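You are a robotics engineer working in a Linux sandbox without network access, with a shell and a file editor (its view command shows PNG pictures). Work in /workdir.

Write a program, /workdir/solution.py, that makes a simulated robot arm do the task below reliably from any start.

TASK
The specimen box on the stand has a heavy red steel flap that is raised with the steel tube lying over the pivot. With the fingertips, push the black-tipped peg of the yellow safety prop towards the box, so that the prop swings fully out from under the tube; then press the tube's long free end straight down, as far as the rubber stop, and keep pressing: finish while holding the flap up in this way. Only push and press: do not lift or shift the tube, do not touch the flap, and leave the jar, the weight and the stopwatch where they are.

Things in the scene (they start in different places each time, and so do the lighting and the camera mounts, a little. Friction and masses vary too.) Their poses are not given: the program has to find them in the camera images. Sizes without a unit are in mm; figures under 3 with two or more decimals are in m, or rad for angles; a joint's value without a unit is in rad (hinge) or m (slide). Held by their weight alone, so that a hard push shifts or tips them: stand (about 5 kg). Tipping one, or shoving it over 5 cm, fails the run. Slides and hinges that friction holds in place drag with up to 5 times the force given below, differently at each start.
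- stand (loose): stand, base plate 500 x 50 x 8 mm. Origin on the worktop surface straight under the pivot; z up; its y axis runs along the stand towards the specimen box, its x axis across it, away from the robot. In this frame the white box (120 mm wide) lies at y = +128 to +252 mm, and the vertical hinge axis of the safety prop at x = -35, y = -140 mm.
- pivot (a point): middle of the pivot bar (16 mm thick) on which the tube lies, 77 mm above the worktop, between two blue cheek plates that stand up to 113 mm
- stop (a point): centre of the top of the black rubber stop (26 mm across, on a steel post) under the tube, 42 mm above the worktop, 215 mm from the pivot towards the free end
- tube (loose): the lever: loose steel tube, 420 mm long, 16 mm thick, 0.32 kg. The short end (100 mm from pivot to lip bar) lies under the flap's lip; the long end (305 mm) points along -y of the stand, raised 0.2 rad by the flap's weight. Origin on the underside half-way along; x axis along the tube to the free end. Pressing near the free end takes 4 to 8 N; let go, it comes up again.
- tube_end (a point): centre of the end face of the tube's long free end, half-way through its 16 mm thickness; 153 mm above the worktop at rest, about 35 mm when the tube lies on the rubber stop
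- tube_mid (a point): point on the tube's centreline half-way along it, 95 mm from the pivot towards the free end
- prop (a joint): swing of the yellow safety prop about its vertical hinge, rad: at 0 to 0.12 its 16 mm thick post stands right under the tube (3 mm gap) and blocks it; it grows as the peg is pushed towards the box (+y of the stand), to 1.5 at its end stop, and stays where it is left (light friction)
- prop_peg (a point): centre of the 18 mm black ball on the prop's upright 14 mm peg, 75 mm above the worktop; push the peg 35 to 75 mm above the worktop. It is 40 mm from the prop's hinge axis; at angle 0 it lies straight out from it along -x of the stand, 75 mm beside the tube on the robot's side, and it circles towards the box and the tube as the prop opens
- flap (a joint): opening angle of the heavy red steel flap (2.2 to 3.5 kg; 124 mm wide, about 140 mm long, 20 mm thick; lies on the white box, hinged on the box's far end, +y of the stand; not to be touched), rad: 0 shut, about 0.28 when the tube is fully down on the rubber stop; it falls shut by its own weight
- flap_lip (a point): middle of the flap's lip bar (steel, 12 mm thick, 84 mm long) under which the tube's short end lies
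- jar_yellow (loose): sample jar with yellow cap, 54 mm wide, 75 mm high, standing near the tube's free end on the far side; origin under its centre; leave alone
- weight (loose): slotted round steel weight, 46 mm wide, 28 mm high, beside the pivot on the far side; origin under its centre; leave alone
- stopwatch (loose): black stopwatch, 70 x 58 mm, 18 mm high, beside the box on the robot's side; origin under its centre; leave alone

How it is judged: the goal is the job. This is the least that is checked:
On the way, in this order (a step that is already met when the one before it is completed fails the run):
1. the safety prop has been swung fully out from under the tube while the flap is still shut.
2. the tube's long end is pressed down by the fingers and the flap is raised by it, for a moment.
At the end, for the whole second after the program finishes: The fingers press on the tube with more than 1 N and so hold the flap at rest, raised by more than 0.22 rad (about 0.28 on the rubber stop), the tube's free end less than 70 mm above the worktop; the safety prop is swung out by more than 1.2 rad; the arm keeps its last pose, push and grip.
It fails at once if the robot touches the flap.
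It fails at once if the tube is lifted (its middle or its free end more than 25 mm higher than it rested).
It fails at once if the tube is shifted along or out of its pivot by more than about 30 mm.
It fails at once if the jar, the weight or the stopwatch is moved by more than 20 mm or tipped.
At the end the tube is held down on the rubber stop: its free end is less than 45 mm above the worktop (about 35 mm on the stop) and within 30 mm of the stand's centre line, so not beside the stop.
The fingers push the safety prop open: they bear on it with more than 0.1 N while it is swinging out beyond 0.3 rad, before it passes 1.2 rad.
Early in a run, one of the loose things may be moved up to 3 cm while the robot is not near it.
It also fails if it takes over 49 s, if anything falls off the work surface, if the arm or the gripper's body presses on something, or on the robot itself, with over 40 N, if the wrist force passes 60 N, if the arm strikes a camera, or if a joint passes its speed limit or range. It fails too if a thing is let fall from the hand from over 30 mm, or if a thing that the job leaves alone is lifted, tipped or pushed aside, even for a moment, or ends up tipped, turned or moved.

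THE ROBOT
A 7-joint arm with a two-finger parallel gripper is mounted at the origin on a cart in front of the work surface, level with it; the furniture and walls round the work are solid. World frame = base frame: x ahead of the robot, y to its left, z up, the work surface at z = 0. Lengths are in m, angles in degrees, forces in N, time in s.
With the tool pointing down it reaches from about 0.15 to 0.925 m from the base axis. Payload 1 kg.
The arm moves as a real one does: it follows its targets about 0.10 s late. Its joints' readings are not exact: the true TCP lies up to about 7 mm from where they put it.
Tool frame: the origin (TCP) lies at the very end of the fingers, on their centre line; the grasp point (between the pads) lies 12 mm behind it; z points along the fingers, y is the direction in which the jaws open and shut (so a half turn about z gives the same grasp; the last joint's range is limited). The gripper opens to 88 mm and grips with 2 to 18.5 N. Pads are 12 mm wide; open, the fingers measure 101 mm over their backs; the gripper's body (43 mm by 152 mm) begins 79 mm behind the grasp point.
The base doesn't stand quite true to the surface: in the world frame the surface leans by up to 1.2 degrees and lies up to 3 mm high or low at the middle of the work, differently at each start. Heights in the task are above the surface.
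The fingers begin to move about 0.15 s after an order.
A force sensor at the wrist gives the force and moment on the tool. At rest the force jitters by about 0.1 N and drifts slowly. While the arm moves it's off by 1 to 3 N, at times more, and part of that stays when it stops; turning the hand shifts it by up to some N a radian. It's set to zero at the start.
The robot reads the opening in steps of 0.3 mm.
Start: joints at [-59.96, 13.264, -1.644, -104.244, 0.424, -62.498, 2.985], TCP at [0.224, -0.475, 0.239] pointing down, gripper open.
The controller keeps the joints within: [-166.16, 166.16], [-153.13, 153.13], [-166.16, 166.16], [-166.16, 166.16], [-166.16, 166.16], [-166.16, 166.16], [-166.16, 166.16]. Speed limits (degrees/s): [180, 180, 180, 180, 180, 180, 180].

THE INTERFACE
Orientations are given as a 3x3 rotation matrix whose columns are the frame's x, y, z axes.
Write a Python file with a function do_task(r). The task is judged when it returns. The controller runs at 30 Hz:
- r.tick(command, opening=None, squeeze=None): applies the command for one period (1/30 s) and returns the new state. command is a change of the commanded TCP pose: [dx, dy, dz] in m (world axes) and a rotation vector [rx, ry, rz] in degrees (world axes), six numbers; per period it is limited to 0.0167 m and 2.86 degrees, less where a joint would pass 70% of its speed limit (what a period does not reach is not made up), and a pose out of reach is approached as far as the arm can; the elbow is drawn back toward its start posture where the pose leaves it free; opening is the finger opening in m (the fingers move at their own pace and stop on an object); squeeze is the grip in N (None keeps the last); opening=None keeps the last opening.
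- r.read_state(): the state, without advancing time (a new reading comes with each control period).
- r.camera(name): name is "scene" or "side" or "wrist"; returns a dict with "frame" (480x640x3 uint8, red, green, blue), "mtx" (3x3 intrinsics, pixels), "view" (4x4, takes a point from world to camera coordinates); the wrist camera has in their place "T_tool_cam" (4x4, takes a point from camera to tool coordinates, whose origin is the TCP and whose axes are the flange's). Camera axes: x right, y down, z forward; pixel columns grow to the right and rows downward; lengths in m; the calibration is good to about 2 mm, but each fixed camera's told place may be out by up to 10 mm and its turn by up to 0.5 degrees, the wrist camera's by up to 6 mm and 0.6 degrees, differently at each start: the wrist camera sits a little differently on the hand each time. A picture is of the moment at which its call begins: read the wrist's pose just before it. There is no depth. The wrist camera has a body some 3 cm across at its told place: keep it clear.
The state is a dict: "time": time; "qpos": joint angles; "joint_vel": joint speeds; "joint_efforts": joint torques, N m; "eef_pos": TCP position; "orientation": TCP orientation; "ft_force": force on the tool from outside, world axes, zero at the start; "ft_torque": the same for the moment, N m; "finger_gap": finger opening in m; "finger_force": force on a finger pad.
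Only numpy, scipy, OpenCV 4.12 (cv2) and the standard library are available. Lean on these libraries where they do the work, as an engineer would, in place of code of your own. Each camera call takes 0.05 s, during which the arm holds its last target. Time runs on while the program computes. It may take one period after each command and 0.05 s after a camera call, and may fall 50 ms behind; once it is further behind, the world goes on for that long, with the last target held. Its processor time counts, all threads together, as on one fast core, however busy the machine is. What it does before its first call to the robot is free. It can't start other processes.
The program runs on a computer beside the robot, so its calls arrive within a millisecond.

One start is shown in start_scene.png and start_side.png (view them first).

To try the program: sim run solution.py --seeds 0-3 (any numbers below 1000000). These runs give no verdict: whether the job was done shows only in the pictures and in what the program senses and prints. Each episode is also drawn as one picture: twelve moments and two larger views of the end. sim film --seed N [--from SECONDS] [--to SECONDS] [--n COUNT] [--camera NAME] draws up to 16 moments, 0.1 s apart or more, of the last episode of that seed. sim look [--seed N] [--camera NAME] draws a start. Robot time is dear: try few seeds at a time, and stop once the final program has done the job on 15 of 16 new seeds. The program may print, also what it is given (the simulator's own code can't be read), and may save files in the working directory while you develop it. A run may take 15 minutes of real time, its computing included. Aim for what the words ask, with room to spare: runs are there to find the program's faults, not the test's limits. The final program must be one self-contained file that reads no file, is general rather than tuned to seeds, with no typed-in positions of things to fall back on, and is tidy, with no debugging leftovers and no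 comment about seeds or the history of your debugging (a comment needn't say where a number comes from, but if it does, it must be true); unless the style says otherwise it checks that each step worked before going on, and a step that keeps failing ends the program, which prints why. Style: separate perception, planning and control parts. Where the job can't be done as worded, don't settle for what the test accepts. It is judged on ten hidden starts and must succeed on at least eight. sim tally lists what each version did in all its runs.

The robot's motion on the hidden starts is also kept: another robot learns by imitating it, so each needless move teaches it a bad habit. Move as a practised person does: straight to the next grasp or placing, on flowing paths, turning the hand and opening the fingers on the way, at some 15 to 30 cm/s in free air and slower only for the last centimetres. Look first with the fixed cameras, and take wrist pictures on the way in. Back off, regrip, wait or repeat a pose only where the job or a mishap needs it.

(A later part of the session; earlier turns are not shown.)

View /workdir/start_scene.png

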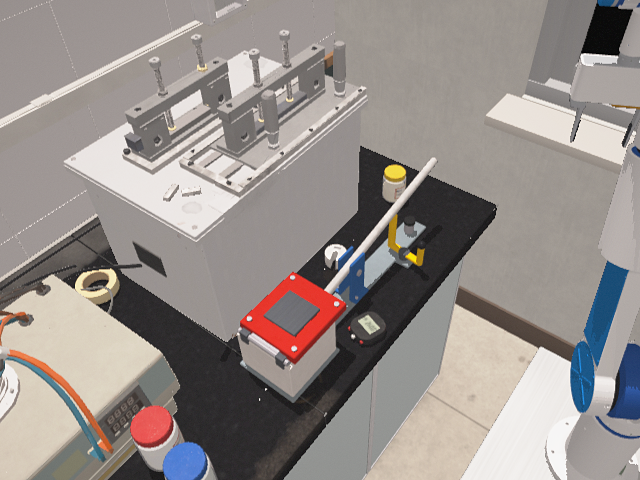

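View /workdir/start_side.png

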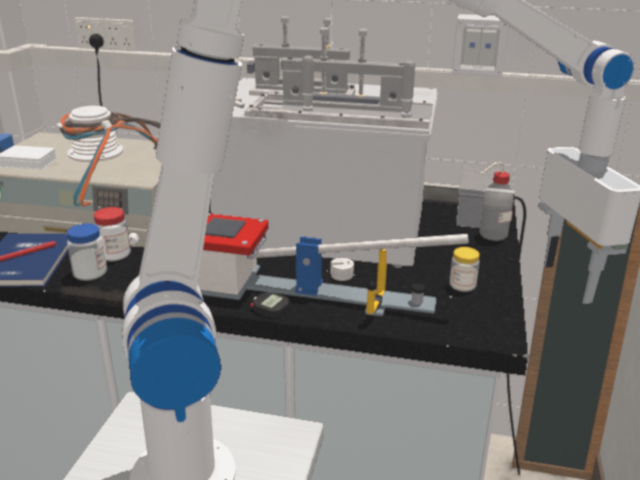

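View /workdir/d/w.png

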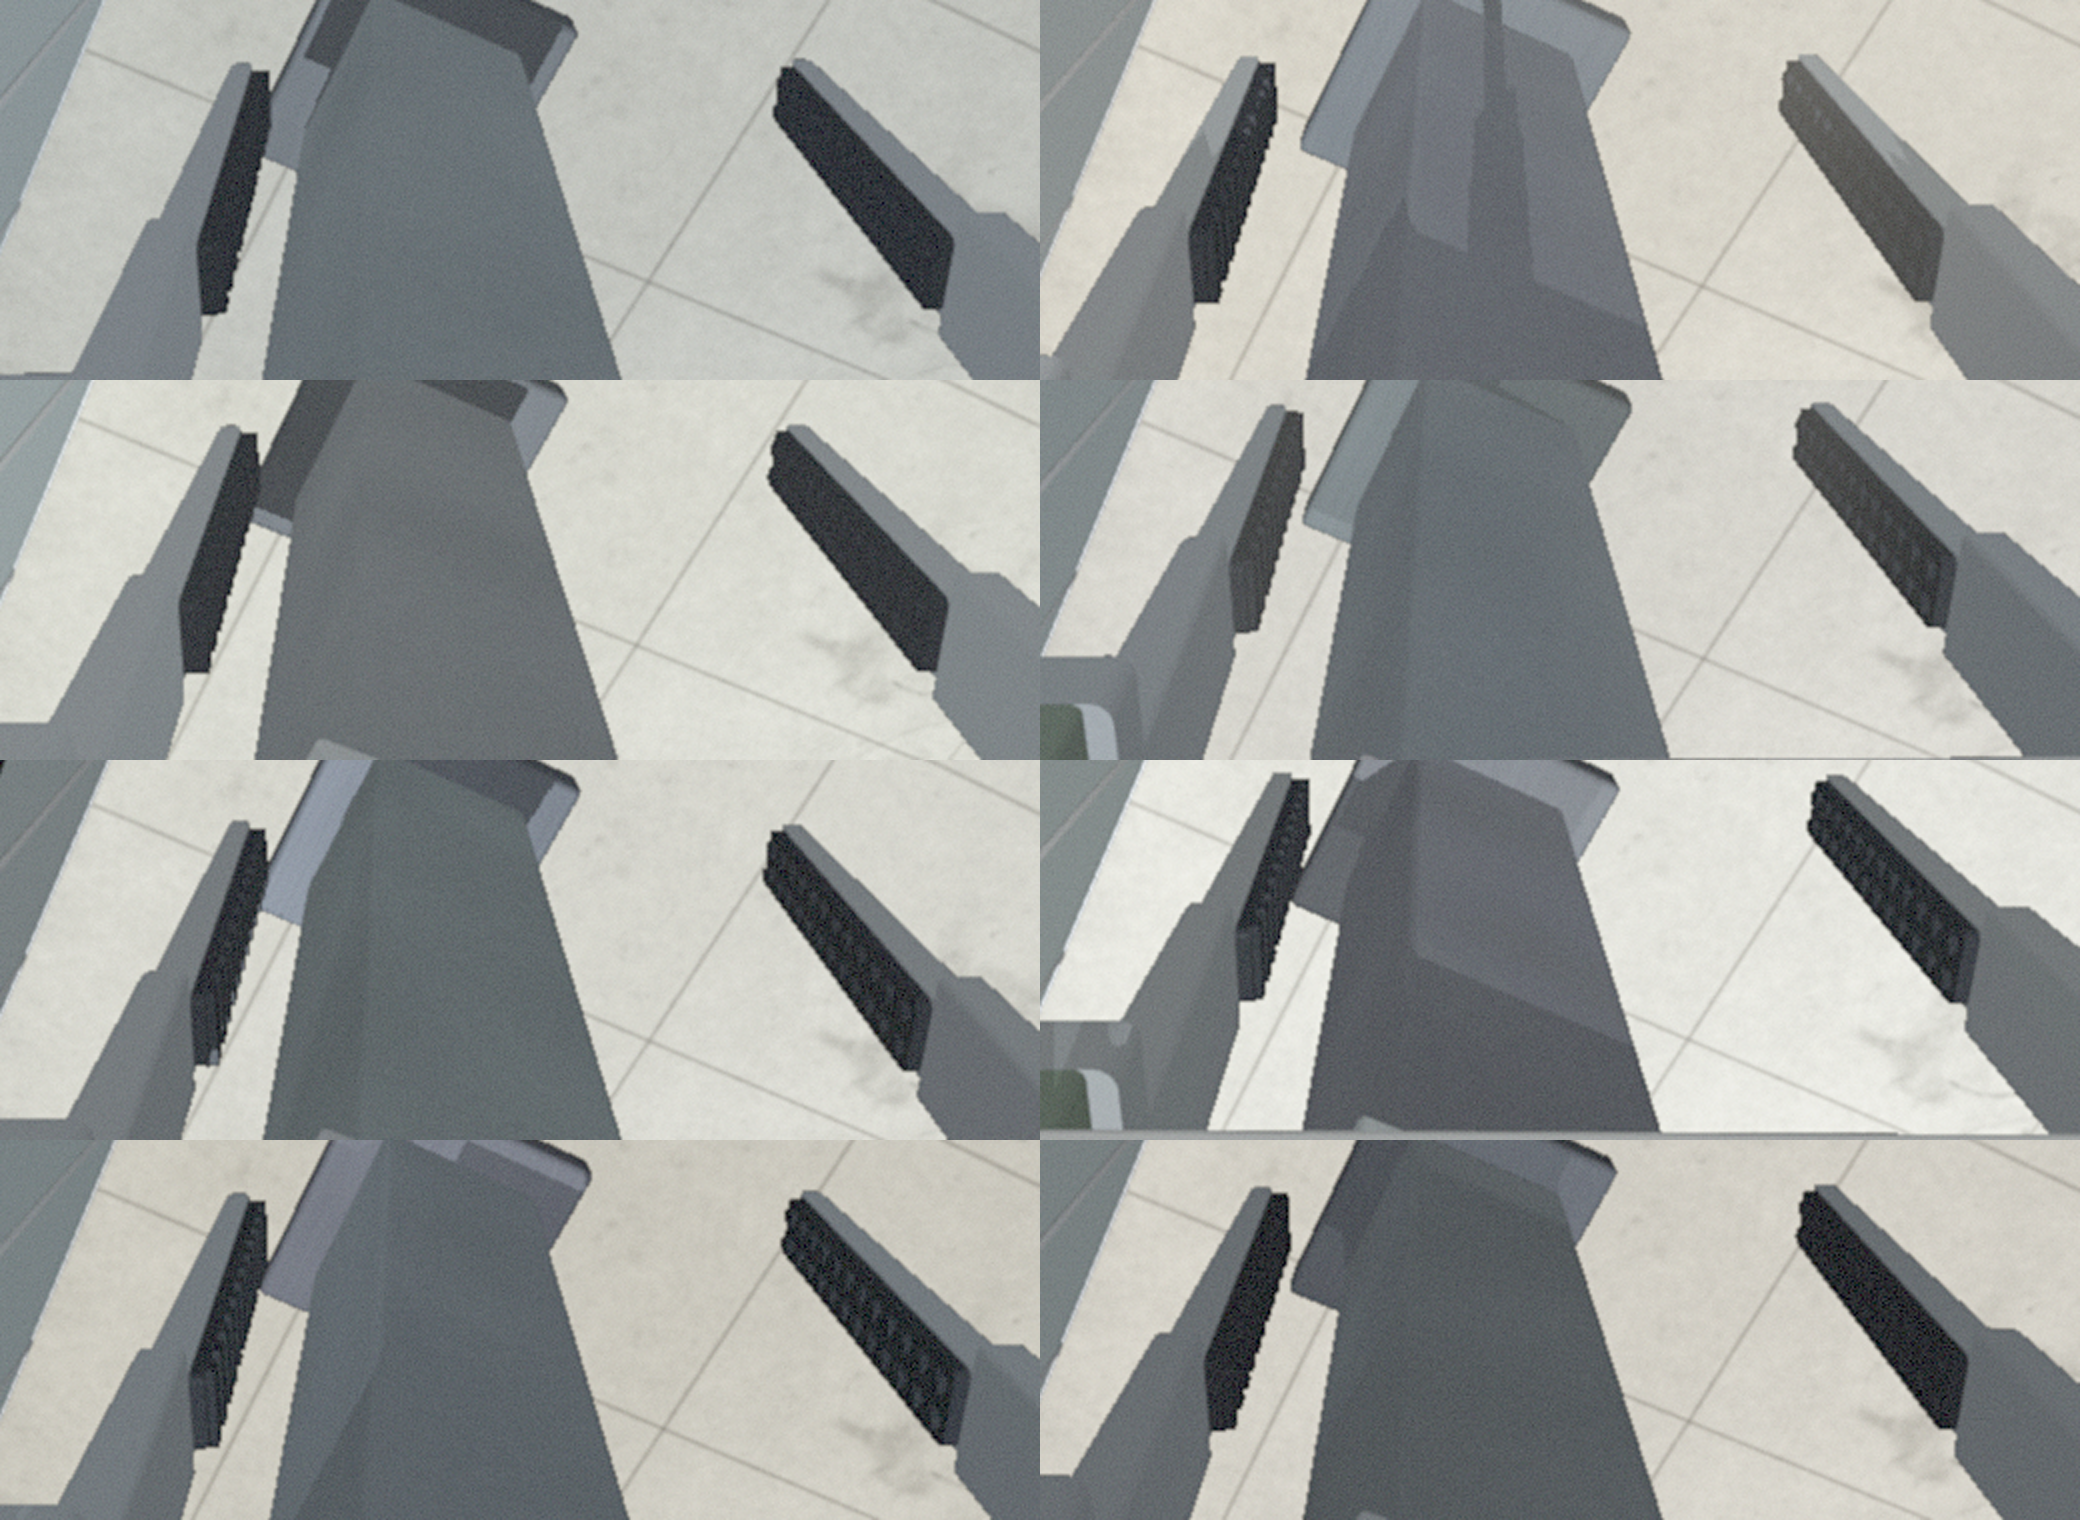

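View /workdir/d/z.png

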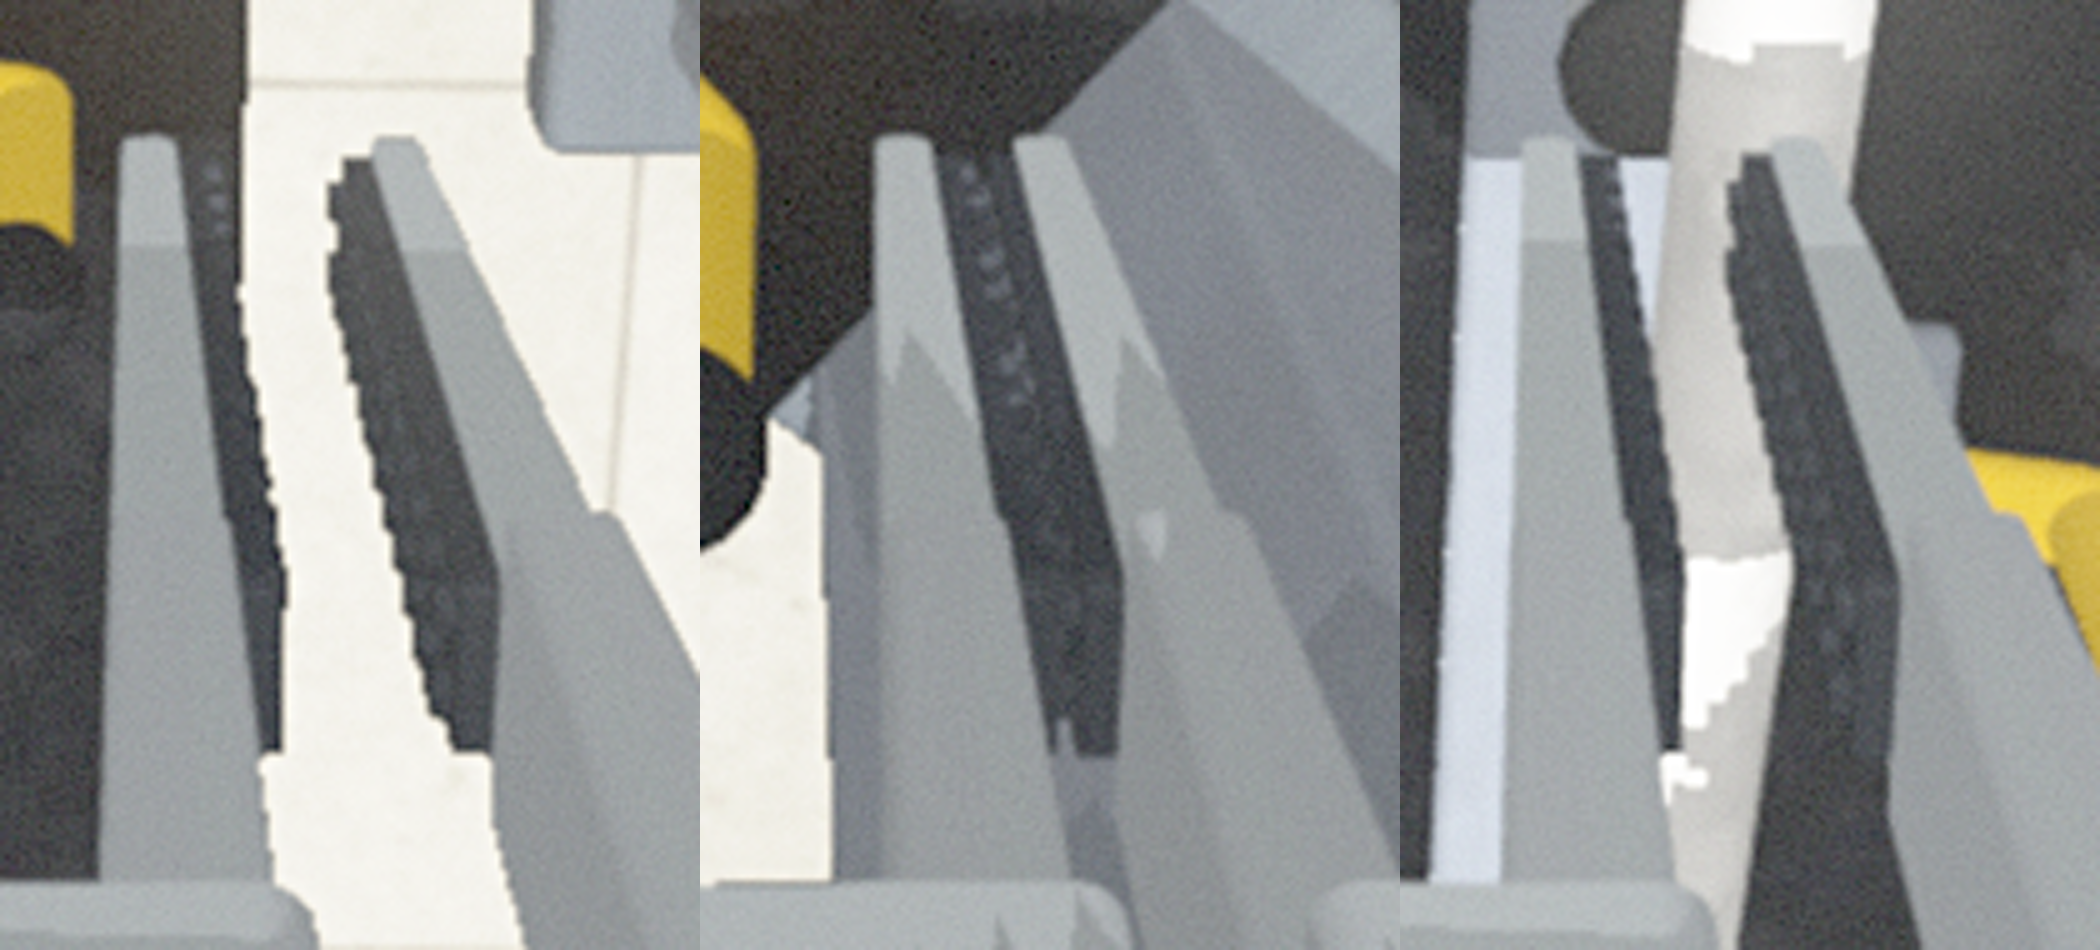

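```bash
cd /workdir; cat > m5.py <<'E'
import pickle,cv2,numpy as np
np.set_printoptions(precision=1,suppress=True,linewidth=200)
# hand-picked corners (2x montage coords), back-projected on the pads' side planes
pts={0:dict(lt=(241,62),rt=(798,59),lk=(148,221),rk=(975,212),lf=(270,122),rf=(774,113),lb=(226,313),rb=(924,307)),
1:dict(lt=(1249,57),rt=(1808,55),lk=(1160,208),rk=(1968,205),lf=(1277,113),rf=(1780,108),lb=(1219,302),rb=(1917,299)),
2:dict(lt=(231,425),rt=(797,425),lk=(133,577),rk=(972,573),lf=(259,484),rf=(768,480),lb=(208,672),rb=(919,670)),
3:dict(lt=(1277,405),rt=(1818,403),lk=(1188,539),rk=(1977,533),lf=(1304,460),rf=(1793,455),lb=(1257,631),rb=(1927,626)),
4:dict(lt=(240,821),rt=(792,825),lk=(145,972),rk=(957,977),lf=(267,875),rf=(763,877),lb=(218,1065),rb=(904,1070)),
5:dict(lt=(1282,773),rt=(1835,775),lk=(1190,905),rk=(2000,907),lf=(1310,828),rf=(1808,828),lb=(1262,999),rb=(1952,1002)),
6:dict(lt=(238,1192),rt=(810,1191),lk=(141,1351),rk=(992,1346),lf=(267,1252),rf=(782,1247),lb=(218,1447),rb=(940,1443)),
7:dict(lt=(1263,1187),rt=(1825,1185),lk=(1159,1335),rk=(1990,1330),lf=(1290,1245),rf=(1797,1238),lb=(1234,1428),rb=(1941,1428))}
res={}
for k,p in pts.items():
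    d=pickle.load(open(f'd/g{k}.pkl','rb'))['wrist'];T=d['T_tool_cam']
    for n,(u,v) in p.items():
        u=(u-1040*(k%2))/2+120-.25;v=(v-380*(k//2))/2+290-.25
        r=T[:3,:3]@np.linalg.solve(d['mtx'],[u,v,1]);x=.006 if n[1] in'tk' else -.006
        if n[1]=='t': X=T[:3,3]+r*(0-T[2,3])/r[2]
        else: X=None
        res.setdefault(n,[]).append(r)
for a in 'tkfb':
    L=np.array(res['l'+a]);R=np.array(res['r'+a])
    print(a)
    for w in {'t':[.0975],'k':[.101,.105],'f':[.0882],'b':[.0882]}[a]:
        L1=L/L[:,2:];R1=R/R[:,2:];z=w/(R1[:,1]-L1[:,1]);M=(T[:3,3]+z[:,None]*(L1+R1)/2)*1e3
        print(w,M.T,M.mean(0))
o,l=pickle.load(open('d/w1.pkl','rb'))
a,b=o[0]['scene']['frame'],o[-1]['scene']['frame']
cv2.imwrite('d/z.png',np.hstack([cv2.resize(x[...,::-1],None,fx=2,fy=2,interpolation=cv2.INTER_CUBIC) for x in (o[3]['wrist']['frame'][:,:450],cv2.absdiff(a,b)[:,150:])]))
E
python3 m5.py
```

View /workdir/d/z.png

```text
t
0.0975 [[ 2.5  3.5  6.2  6.7  1.4  9.8  5.9  5.5]
 [ 1.  -4.4 -0.2 -0.5  0.7  1.1  1.3 -1.8]
 [-0.  -0.4 -1.7  6.1  1.1  3.3 -3.5 -0.7]] [ 5.2 -0.4  0.5]
k
0.101 [[  6.    5.7   9.5  10.2   5.1  13.1   8.9   9.2]
 [ -0.3  -4.5  -1.6  -1.8  -1.1  -0.6  -0.3  -3.7]
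 [-49.6 -47.  -50.3 -42.8 -47.8 -45.2 -52.1 -49.3]] [  8.5  -1.7 -48. ]
0.105 [[  3.3   2.9   6.9   7.6   2.3  10.6   6.3   6.6]
 [  0.5  -3.9  -0.9  -1.   -0.4   0.2   0.5  -3. ]
 [-45.8 -43.1 -46.5 -38.7 -43.9 -41.2 -48.4 -45.4]] [  5.8  -1.  -44.1]
f
0.0882 [[-7.1 -6.1 -3.7 -2.7 -8.1  0.4 -4.  -3.9]
 [ 1.4 -4.4 -0.2 -0.3  0.6  1.2  1.4 -1.9]
 [-2.8 -2.2 -3.5  3.6 -0.5  1.3 -5.5 -2.9]] [-4.4 -0.3 -1.6]
b
0.0882 [[ -7.7  -6.5  -3.9  -3.4  -8.7  -0.1  -4.4  -4. ]
 [  2.1  -3.8   0.3   0.    0.8   1.4   1.9  -1.6]
 [-49.6 -49.3 -50.7 -43.3 -47.9 -46.  -52.6 -50.1]] [ -4.8   0.1 -48.7]
```

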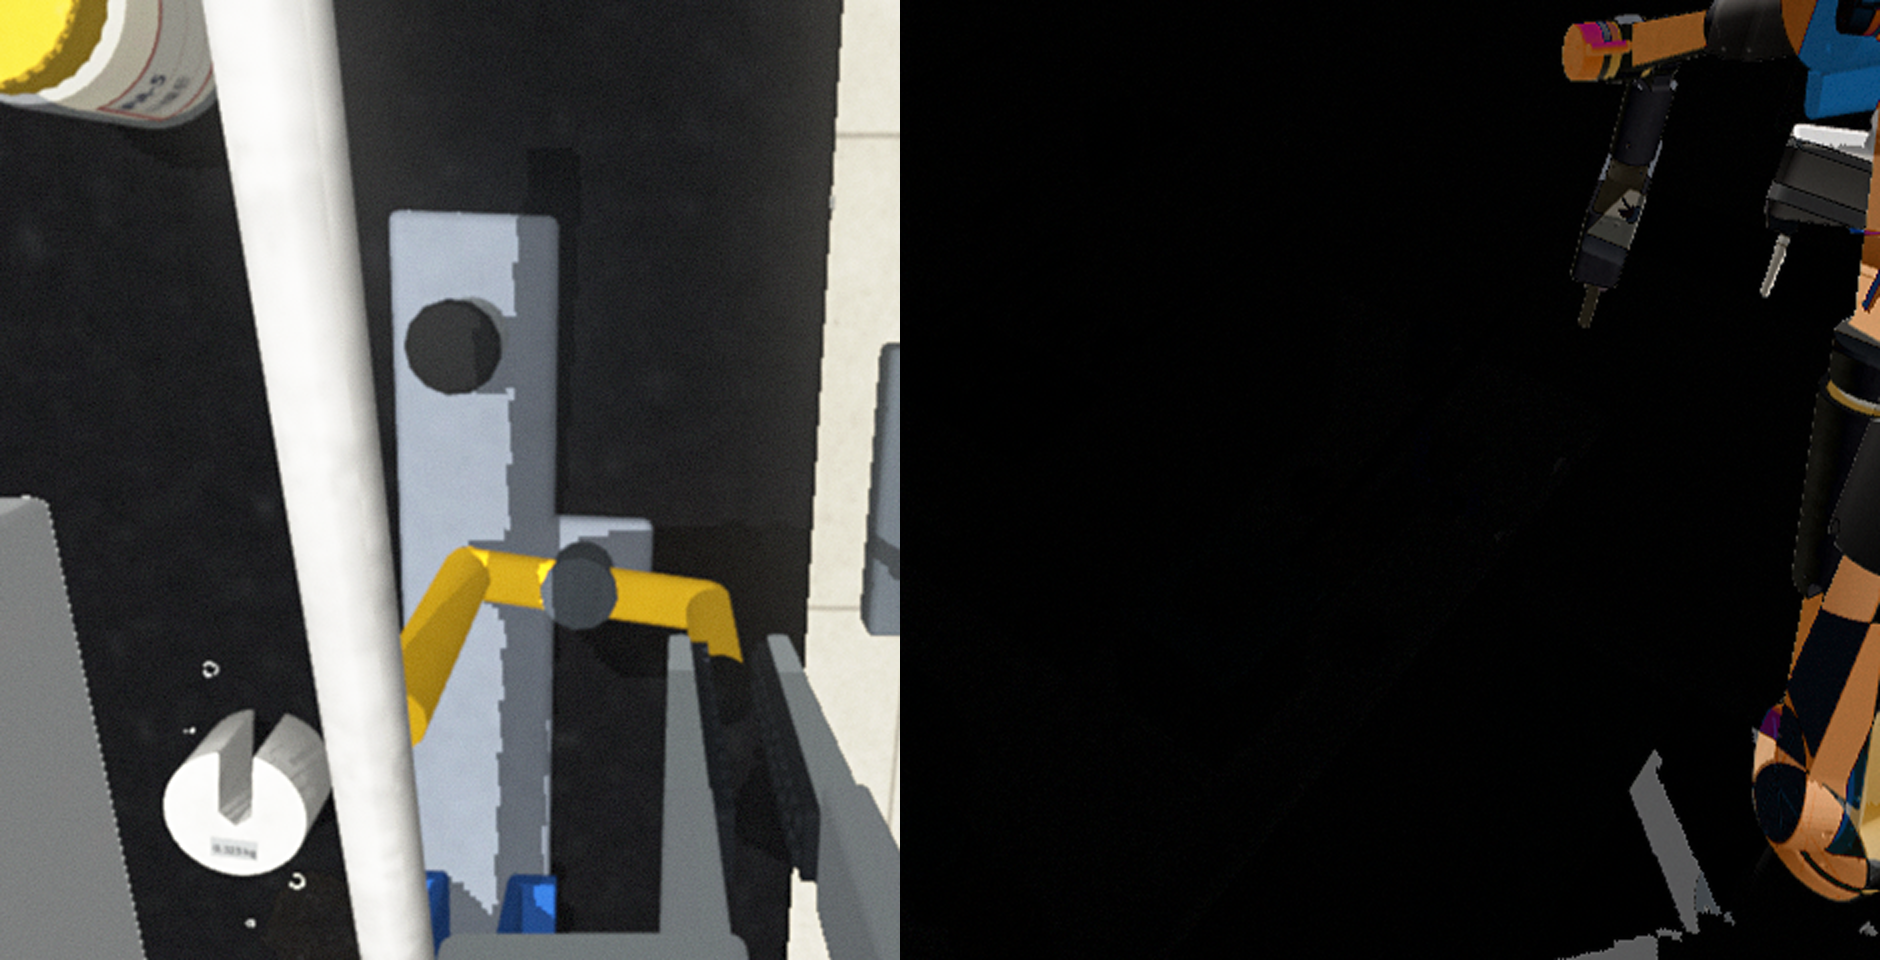

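```bash
cd /workdir; cat > p_head.py <<'E'
"""Swing the safety prop aside, then press the lever tube onto its stop and hold the flap up.

Perception  finds the stand in the fixed cameras, calibrates the wrist camera on the
            fingertips, and fits the outline of stand, prop and tube to wrist pictures.
Planning    lays out the fingertip paths in the stand's frame.
Control     follows those paths, watches the wrist force and checks each step.
"""
from dataclasses import dataclass
from itertools import product

import cv2
import numpy as np
from scipy.interpolate import CubicSpline
from scipy.optimize import least_squares
from scipy.spatial.transform import Rotation

cv2.setNumThreads(1)

MM = 1e-3
EX, EY, EZ = np.eye(3)


class StepFailed(Exception):
    """A step of the job could not be completed."""


# ---------------------------------------------------------------------------
# Geometry (stand frame: origin under the pivot, y towards the box, z up)
# ---------------------------------------------------------------------------

PIVOT = np.array([0, 0, 77]) * MM
PIVOT_RADIUS = 8 * MM
TUBE_RADIUS = 8 * MM
TUBE_LENGTH = 305 * MM          # from the pivot to the free end
TUBE_REST = 0.2                 # slope of the tube at rest, rad
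TUBE_DOWN = -0.198              # slope on the rubber stop
STOP_TOP = np.array([0, -215, 42]) * MM
STOP_RADIUS = 13 * MM
PLATE_HALF_WIDTH = 25 * MM
PLATE_TOP = 8 * MM
PLATE_END = -245 * MM
FLAP_CENTRE = np.array([0, 185, 115]) * MM
HINGE = np.array([-35, -140, 0]) * MM
PEG_ARM, PEG_RADIUS, BALL_RADIUS = 40 * MM, 7 * MM, 9 * MM
POST_ARM, POST_RADIUS = 35 * MM, 8 * MM
BAR_HEIGHT, BAR_RADIUS = 20 * MM, 7 * MM    # the prop's level bar, from peg to post
PROP_END_STOP = 1.5

# A layout is the vector of all that is measured about the stand and its parts.
POSITION, TILT, YAW, PROP = slice(0, 3), slice(3, 5), 5, 6
TUBE_SIDE, TUBE_TURN, TUBE_SLOPE = 7, 8, 9
STAND_PART, PROP_PART, TUBE_PART = range(3)


def new_layout(x, y, yaw):
    """Layout of a level stand with the prop shut and the tube at rest."""
    return np.array([x, y, 0, 0, 0, yaw, 0.06, 0, 0, TUBE_REST])


def turn(rotvec):
    return cv2.Rodrigues(np.asarray(rotvec, float))[0]


def pose(rotation=np.eye(3), position=(0, 0, 0)):
    matrix = np.eye(4)
    matrix[:3, :3], matrix[:3, 3] = rotation, position
    return matrix


def transform(matrix, points):
    return points @ matrix[:3, :3].T + matrix[:3, 3]


def unit(vectors):
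    return vectors / np.linalg.norm(vectors, axis=-1, keepdims=True)


def stand_pose(layout):
    return pose(turn([*layout[TILT], 0]) @ turn(layout[YAW] * EZ), layout[POSITION])


def prop_pose(angle):
    """The prop in the stand frame: origin on the hinge, x from the peg to the post."""
    return pose(turn(-angle * EZ), HINGE)


def tube_pose(layout, slope):
    """The tube in the stand frame: origin on its axis over the pivot, free end along -y."""
    rotation = turn(layout[TUBE_TURN] * EZ) @ turn(-slope * EX)
    seat = PIVOT + layout[TUBE_SIDE] * EX
    return pose(rotation, seat + rotation[:, 2] * (PIVOT_RADIUS + TUBE_RADIUS))


def part_poses(layout):
    """World poses of the stand, the prop and the tube."""
    stand = stand_pose(layout)
    return np.array([stand, stand @ prop_pose(layout[PROP]),
                     stand @ tube_pose(layout, layout[TUBE_SLOPE])])

E
cat > p_perc.py <<'E'

# ---------------------------------------------------------------------------
# Perception
# ---------------------------------------------------------------------------

BRIGHT, DARK, YELLOW, RED, BLUE = range(5)


@dataclass
class View:
    """A picture, its intrinsics, and the transform from the reference frame to the camera."""
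    frame: np.ndarray
    mtx: np.ndarray
    to_camera: np.ndarray

    @property
    def eye(self):
        return np.linalg.inv(self.to_camera)[:3, 3]

    def project(self, points):
        pixels = transform(self.to_camera, points) @ self.mtx.T
        return pixels[..., :2] / np.maximum(pixels[..., 2:], 1e-3)

    def on_level(self, pixel, height):
        """The point at the given height that is seen at a pixel."""
        ray = self.to_camera[:3, :3].T @ np.linalg.solve(self.mtx, [*pixel, 1])
        return self.eye + ray * (height - self.eye[2]) / ray[2]

    def contains(self, pixels, margin):
        size = np.array(self.frame.shape[1::-1])
        return np.all((pixels >= margin) & (pixels < size - 1 - margin), axis=-1)


def colour_scores(rgb):
    """How bright, dark, yellow, red and blue each pixel is, from 0 to 1 (first axis)."""
    r, g, b = np.moveaxis(rgb.astype(np.float32) / 255, -1, 0)
    grey = (r + g + b) / 3
    gain = 1.6 / (np.maximum(np.maximum(r, g), b) + 0.15)
    return np.clip([grey, 1 - grey, gain * (np.minimum(r, g) - b) - 0.2,
                    gain * (r - np.maximum(g, b)) - 0.2, gain * (b - r) - 0.3], 0, 1)


def sample(image, pixels):
    """Interpolated image values at a 2-D array of pixels, zero outside the image."""
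    return cv2.remap(image, pixels.astype(np.float32), None, cv2.INTER_LINEAR)


# Coarse search: slide a pattern of coloured points over the picture.

def colour_marks(layout):
    """For each colour, points in the stand frame that should show it."""
    prop, tube = prop_pose(layout[PROP]), tube_pose(layout, TUBE_REST)
    bar = BAR_HEIGHT * EZ
    prop_points = np.vstack([
        np.linspace(bar - PEG_ARM * EX, 60 * MM * EZ - PEG_ARM * EX, 4),
        np.linspace(bar + POST_ARM * EX, 100 * MM * EZ + POST_ARM * EX, 6),
        bar + np.outer([-28, -18, 18, 26], EX) * MM])
    return {
        YELLOW: transform(prop, prop_points),
        BRIGHT: transform(tube, np.linspace(-0.04 * EY, -0.29 * EY, 10)),
        BLUE: np.array(list(product([-16], [-12, 12], [20, 50, 100]))) * MM,
        RED: FLAP_CENTRE + np.array(list(product([-48, 48], [-50, 0, 50], [0]))) * MM,
    }


class PatternSearch:
    """Finds the placing (x, y, yaw) of the stand that best explains a picture's colours."""

    def __init__(self, view, layout, colours):
        self.view, self.height = view, layout[2]
        self.marks = {colour: colour_marks(layout)[colour] for colour in colours}
        self.scores = colour_scores(cv2.resize(view.frame, None, fx=0.5, fy=0.5,
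                                               interpolation=cv2.INTER_AREA))

    def best(self, placings):
        """The best of the placings and its match, from 0 to 1."""
        x, y, yaw = placings.T[:, :, None]
        cos, sin = np.cos(yaw), np.sin(yaw)
        match = 0
        for colour, marks in self.marks.items():
            u, v, w = marks.T
            points = np.stack(np.broadcast_arrays(
                x + cos * u - sin * v, y + sin * u + cos * v, w + self.height), axis=-1)
            match += sample(self.scores[colour], self.view.project(points) / 2 - 0.25).mean(axis=1)
        return placings[match.argmax()], match.max() / len(self.marks)

    def around(self, placing, reach, step, yaws):
        shifts = np.arange(-reach, reach + step / 2, step)
        grid = np.stack(np.meshgrid(shifts, shifts, np.radians(yaws)), axis=-1)
        return self.best(placing + grid.reshape(-1, 3))


def find_stand(view):
    """Placing of the stand in a fixed camera's view, tried at each blue patch, and its match."""
    search = PatternSearch(view, new_layout(0, 0, 0), (YELLOW, BRIGHT, BLUE, RED))
    blue = (search.scores[BLUE] > 0.2).astype(np.uint8)
    _, _, stats, centres = cv2.connectedComponentsWithStats(blue)
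    seeds = [view.on_level(2 * centre + 0.5, 60 * MM)
             for centre, area in zip(centres[1:], stats[1:, cv2.CC_STAT_AREA]) if 25 < area < 700]
    if not seeds:
        return np.zeros(3), 0.0
    placing, _ = search.best(np.array([(x, y, yaw) for x, y, _ in seeds
                                       for yaw in np.radians(np.arange(-180, 180, 3))]))
    placing, _ = search.around(placing, 30 * MM, 5 * MM, np.arange(-8, 9, 2))
    return search.around(placing, 4 * MM, 2 * MM, np.arange(-2, 2.1, 1))


# Fine fit: move a model until its outline lies on the picture's edges.

@dataclass
class Outline:
    """Points on the silhouette of a model, each given in the frame of its part."""
    points: np.ndarray
    along: np.ndarray       # direction of the edge
    outward: np.ndarray     # direction that leaves the body
    part: np.ndarray
    colour: np.ndarray      # the colour score that drops on leaving the body

    @staticmethod
    def join(edges):
        """Collect edges given as (points, along, outward, part, colour)."""
        columns = [(points, np.broadcast_to(along, points.shape),
                    np.broadcast_to(outward, points.shape),
                    np.full(len(points), part), np.full(len(points), colour))
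                   for points, along, outward, part, colour in edges]
        return Outline(*map(np.concatenate, zip(*columns)))

    def select(self, keep):
        return Outline(*(column[keep] for column in vars(self).values()))

    def placed(self, poses, offset=0):
        own = poses[self.part]
        return np.einsum("nij,nj->ni", own[:, :3, :3], self.points + offset) + own[:, :3, 3]

    def in_view(self, view, poses):
        """Pixels of the points and the outward normals of the edges there."""
        pixels = view.project(self.placed(poses))
        along = view.project(self.placed(poses, MM * self.along)) - pixels
        outward = view.project(self.placed(poses, MM * self.outward)) - pixels
        normals = unit(along[:, ::-1] * [1, -1])
        return pixels, normals * np.sign(np.sum(normals * outward, axis=1, keepdims=True) + 1e-12)


def straight_edge(start, end, count, outward, part, colour):
    return np.linspace(start, end, count), unit(end - start), outward, part, colour


def cylinder_edges(start, end, radius, count, eye, part, colour):
    """The two silhouette lines of a cylinder seen from eye."""
    axis = unit(end - start)
    to_eye = eye - start - axis * np.dot(eye - start, axis)
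    sine = radius / np.linalg.norm(to_eye)
    across = np.cross(axis, unit(to_eye)) * np.sqrt(1 - sine ** 2)
    normals = [sine * unit(to_eye) + side * across for side in (-1, 1)]
    return [straight_edge(start + radius * n, end + radius * n, count, n, part, colour)
            for n in normals]


def stand_outline(layout, view):
    """The outline of base plate, rubber stop, prop and tube, less what the tube hides."""
    poses = part_poses(layout)
    eye, prop_eye, tube_eye = (transform(np.linalg.inv(p), view.eye) for p in poses)

    def plate_edge(start, end, count, outward):
        drop = PLATE_TOP * EZ * (np.dot(eye - start, outward) > 0)
        return straight_edge(start - drop, end - drop, count, outward, STAND_PART, BRIGHT)

    corner = np.array([0, PLATE_END, PLATE_TOP])
    half = PLATE_HALF_WIDTH * EX
    edges = [plate_edge(corner - 0.8 * half, corner + 0.8 * half, 12, -EY)]
    for side, near, far in ((1, 5, 210), (-1, 5, 75), (-1, 135, 210)):
        start = corner + side * half
        edges.append(plate_edge(start + near * MM * EY, start + far * MM * EY,
                                (far - near) // 8, side * EX))

    angles = np.linspace(0, 2 * np.pi, 24, endpoint=False)
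    rim = np.outer(np.cos(angles), EX) + np.outer(np.sin(angles), EY)
    rim = rim[rim @ unit(eye - STOP_TOP) < 0.05]
    edges.append((STOP_TOP + STOP_RADIUS * rim, np.cross(EZ, rim), rim, STAND_PART, DARK))

    bar, peg, post = BAR_HEIGHT * EZ, -PEG_ARM * EX, POST_ARM * EX
    for start, end, radius, count in (
            (post + 35 * MM * EZ, post + 105 * MM * EZ, POST_RADIUS, 12),
            (peg + 32 * MM * EZ, peg + 60 * MM * EZ, PEG_RADIUS, 7),
            (bar - 16 * MM * EX, bar - 31 * MM * EX, BAR_RADIUS, 5),
            (bar + 16 * MM * EX, bar + 25 * MM * EX, BAR_RADIUS, 3)):
        edges += cylinder_edges(start, end, radius, count, prop_eye, PROP_PART, YELLOW)
    edges += cylinder_edges(-0.03 * EY, -(TUBE_LENGTH - 0.01) * EY, TUBE_RADIUS, 28,
                            tube_eye, TUBE_PART, BRIGHT)

    outline = Outline.join(edges)
    rays = transform(np.linalg.inv(poses[TUBE_PART]), outline.placed(poses)) - tube_eye
    miss = np.abs(unit(np.cross(rays, EY)) @ tube_eye)
    return outline.select((outline.part == TUBE_PART) | (miss > TUBE_RADIUS + 1.5 * MM))


def finger_outline(gap):
    """Silhouette of the two fingers as the wrist camera sees it, in the tool frame."""
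    edges = []
    for side in (-1, 1):
        def at(x, y, z):
            return np.array([x * MM, side * (gap / 2 + y * MM), z * MM])
        edges += [straight_edge(at(5, 3.8, 0), at(5, 5.6, 0), 6, EX + EZ, 0, DARK),
                  straight_edge(at(5, 6.5, -4), at(5.6, 8.1, -38), 10, side * EY, 0, DARK),
                  straight_edge(at(-4.7, 0, -6), at(-5, 0, -44), 10, -side * EY, 0, DARK)]
    return Outline.join(edges)


def find_edges(view, outline, poses, reach):
    """Search across the outline for edges; returns their pixels, normals and which were found."""
    pixels, normals = outline.in_view(view, poses)
    offsets = np.arange(-reach - 2, reach + 3)
    strips = sample(view.frame, pixels[:, None] + offsets[:, None] * normals[:, None])
    rows = np.arange(len(pixels))
    profiles = colour_scores(strips)[outline.colour, rows]
    drop = profiles[:, :-2] - profiles[:, 2:]
    nearness = np.exp(-0.5 * (offsets[2:-2] / reach) ** 2)
    peak = (np.minimum(drop[:, 1:-1], 0.2 + 0.2 * drop[:, 1:-1]) * nearness).argmax(axis=1) + 1
    before, at, after = (drop[rows, peak + k] for k in (-1, 0, 1))
    shift = np.clip(0.5 * (before - after) / np.minimum(before - 2 * at + after, -1e-6), -1, 1)
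    found = (at > 0.06) & view.contains(pixels, reach + 2)
    return pixels + (offsets[peak + 1] + shift)[:, None] * normals, normals, found


def fit_outline(view, outline, poses_of, guess, prior, spread, reaches):
    """Fit parameters, held loosely to a prior, so that the outline lies on the picture's edges.

    Returns the parameters and, for each outline point, whether an edge confirms it.
    """
    for reach in reaches:
        targets, normals, found = find_edges(view, outline, poses_of(guess), reach)

        def errors(scaled):
            pixels = view.project(outline.placed(poses_of(prior + scaled * spread)))
            return np.sum((pixels - targets) * normals, axis=1)

        def residuals(scaled):
            softened = errors(scaled) * found
            softened /= (1 + (softened / (0.15 * reach)) ** 2) ** 0.35
            return np.concatenate([softened, scaled])

        scaled = least_squares(residuals, (guess - prior) / spread, method="lm",
                               diff_step=None, ftol=1e-2).x
        guess = prior + scaled * spread
    return guess, found & (np.abs(errors(scaled)) < 1.5)


def calibrate_wrist_camera(shot, gap):
    """The wrist camera's true pose on the tool, from where it sees the open fingers."""
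    told = shot["T_tool_cam"]
    view = View(shot["frame"], shot["mtx"], np.linalg.inv(told))
    outline = finger_outline(gap)

    def poses_of(error):
        return pose(turn(error[3:]), error[:3] + view.eye - turn(error[3:]) @ view.eye)[None]

    steps = np.arange(-9, 9.1, 1.5) * MM
    shifts = np.array(list(product(steps, steps, steps[::2])))
    pixels = view.project(outline.points + shifts[:, None])
    _, normals = outline.in_view(view, np.eye(4)[None])
    grey = cv2.cvtColor(view.frame, cv2.COLOR_RGB2GRAY).astype(np.float32)
    contrast = sample(grey, pixels + 4 * normals) - sample(grey, pixels - 4 * normals)
    guess = np.r_[shifts[np.minimum(contrast, 60).sum(axis=1).argmax()], 0, 0, 0]
    spread = np.repeat([5 * MM, np.radians(0.15)], 3)
    error, confirmed = fit_outline(view, outline, poses_of, guess, np.zeros(6), spread, (7, 4))
    if confirmed.mean() < 0.6:
        raise StepFailed("the fingers are not where the wrist camera should see them")
    return np.linalg.inv(poses_of(error)[0]) @ told


def hidden_by_fingers(view, tool, gap, points):
    """Which world points are covered in the picture by the fingers or the gripper's body."""
    mask = np.zeros(view.frame.shape[:2], np.uint8)
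    fingers = [(x, y * (gap / 2 / MM + back), z) for x, y, (back, z) in
               product((-8, 8), (-1, 1), ((8.5, 2), (16, -80)))]
    for corners in (fingers, list(product((-22, 22), (-76, 76), (-91,)))):
        pixels = view.project(transform(tool, np.array(corners) * MM))
        cv2.fillConvexPoly(mask, cv2.convexHull(pixels.astype(np.int32)), 1)
    return sample(mask, view.project(points)[None])[0] > 0


def refine_layout(view, tool, gap, guess, spread):
    """Fit the layout to a wrist picture; also returns the confirmed edge count of each part."""
    outline = stand_outline(guess, view)
    points = outline.placed(part_poses(guess))
    outline = outline.select(view.contains(view.project(points), 4)
                             & ~hidden_by_fingers(view, tool, gap, points))
    if len(outline.points) == 0:
        return guess, np.zeros(3, int)
    layout, confirmed = fit_outline(view, outline, part_poses, guess, guess, spread, (16, 8, 4))
    return layout, np.bincount(outline.part[confirmed], minlength=3)

E
cat > t1.py <<'E'
import pickle,time,sys
exec(open('p_head.py').read()+open('p_perc.py').read())
np.set_printoptions(precision=1,suppress=True,linewidth=200)
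ims=[]
for k in range(8):
    d=pickle.load(open(f'd/g{k}.pkl','rb'))
    for n in('scene','side'):
        t=time.time();v=View(d[n]['frame'],d[n]['mtx'],d[n]['view']);p,m=find_stand(v);print(k,n,p*[1e3,1e3,57.3],round(m,2),round(time.time()-t,3),end=' | ')
        if k<2:
            im=cv2.resize(v.frame[...,::-1],None,fx=3,fy=3);L=new_layout(*p)
            for c,pts in colour_marks(L).items():
                for q in v.project(transform(stand_pose(L),pts)): cv2.circle(im,tuple((q*3+1).astype(int).tolist()),3,(0,255,0),-1)
            ims.append(im[400:1150,600:1500])
    t=time.time();T=calibrate_wrist_camera(d['wrist'],d['s']['finger_gap']);E=T@np.linalg.inv(d['wrist']['T_tool_cam'])
    print((T-d['wrist']['T_tool_cam'])[:3,3]*1e3,Rotation.from_matrix(E[:3,:3]).as_rotvec(degrees=True),round(time.time()-t,3))
cv2.imwrite('d/z.png',np.vstack([np.hstack(ims[:2]),np.hstack(ims[2:])]))
E
python3 t1.py
```

View /workdir/d/z.png

```text
0 scene [508.9 -37.    4. ] 0.62 0.047 | 0 side [498.1 -32.6   5. ] 0.51 0.027 | [ 2.7 -1.7 -0.7] [-0.1  0.   0.1] 0.022
1 scene [505.7 -72.5  -2. ] 0.71 0.025 | 1 side [502.7 -87.   -2. ] 0.57 0.023 | [ 1.8  4.2 -0.7] [-0.1  0.   0.1] 0.026
2 scene [506.1 -82.7   2. ] 0.71 0.033 | 2 side [508.7 -90.2   2. ] 0.54 0.017 | [-0.9 -0.1  0.5] [-0.  0. -0.] 0.022
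3 scene [513.6 -57.3  -0. ] 0.63 0.019 | 3 side [504.7 -51.    2. ] 0.47 0.016 | [-1.7  0.1 -6.3] [-0.1 -0.   0.1] 0.021
4 scene [508.1 -63.9  -6. ] 0.7 0.031 | 4 side [534.6 -73.1  -7. ] 0.6 0.016 | [ 4.1 -0.5 -2.9] [ 0.1 -0.  -0.1] 0.027
5 scene [509.5 -28.8  -2. ] 0.73 0.015 | 5 side [519.7 -25.4  -5. ] 0.58 0.015 | [-4.4 -1.1 -4.5] [ 0.  -0.  -0.1] 0.026
6 scene [521.8 -91.7  -1. ] 0.61 0.022 | 6 side [535.1 -84.7   1. ] 0.58 0.015 | [-0.3 -1.6  2.2] [-0.1  0.   0.1] 0.026
7 scene [ 496.9 -113.5   -1. ] 0.63 0.018 | 7 side [ 503.4 -107.2    1. ] 0.58 0.016 | [-0.5  1.8  0.3] [-0.1  0.   0.1] 0.024
```

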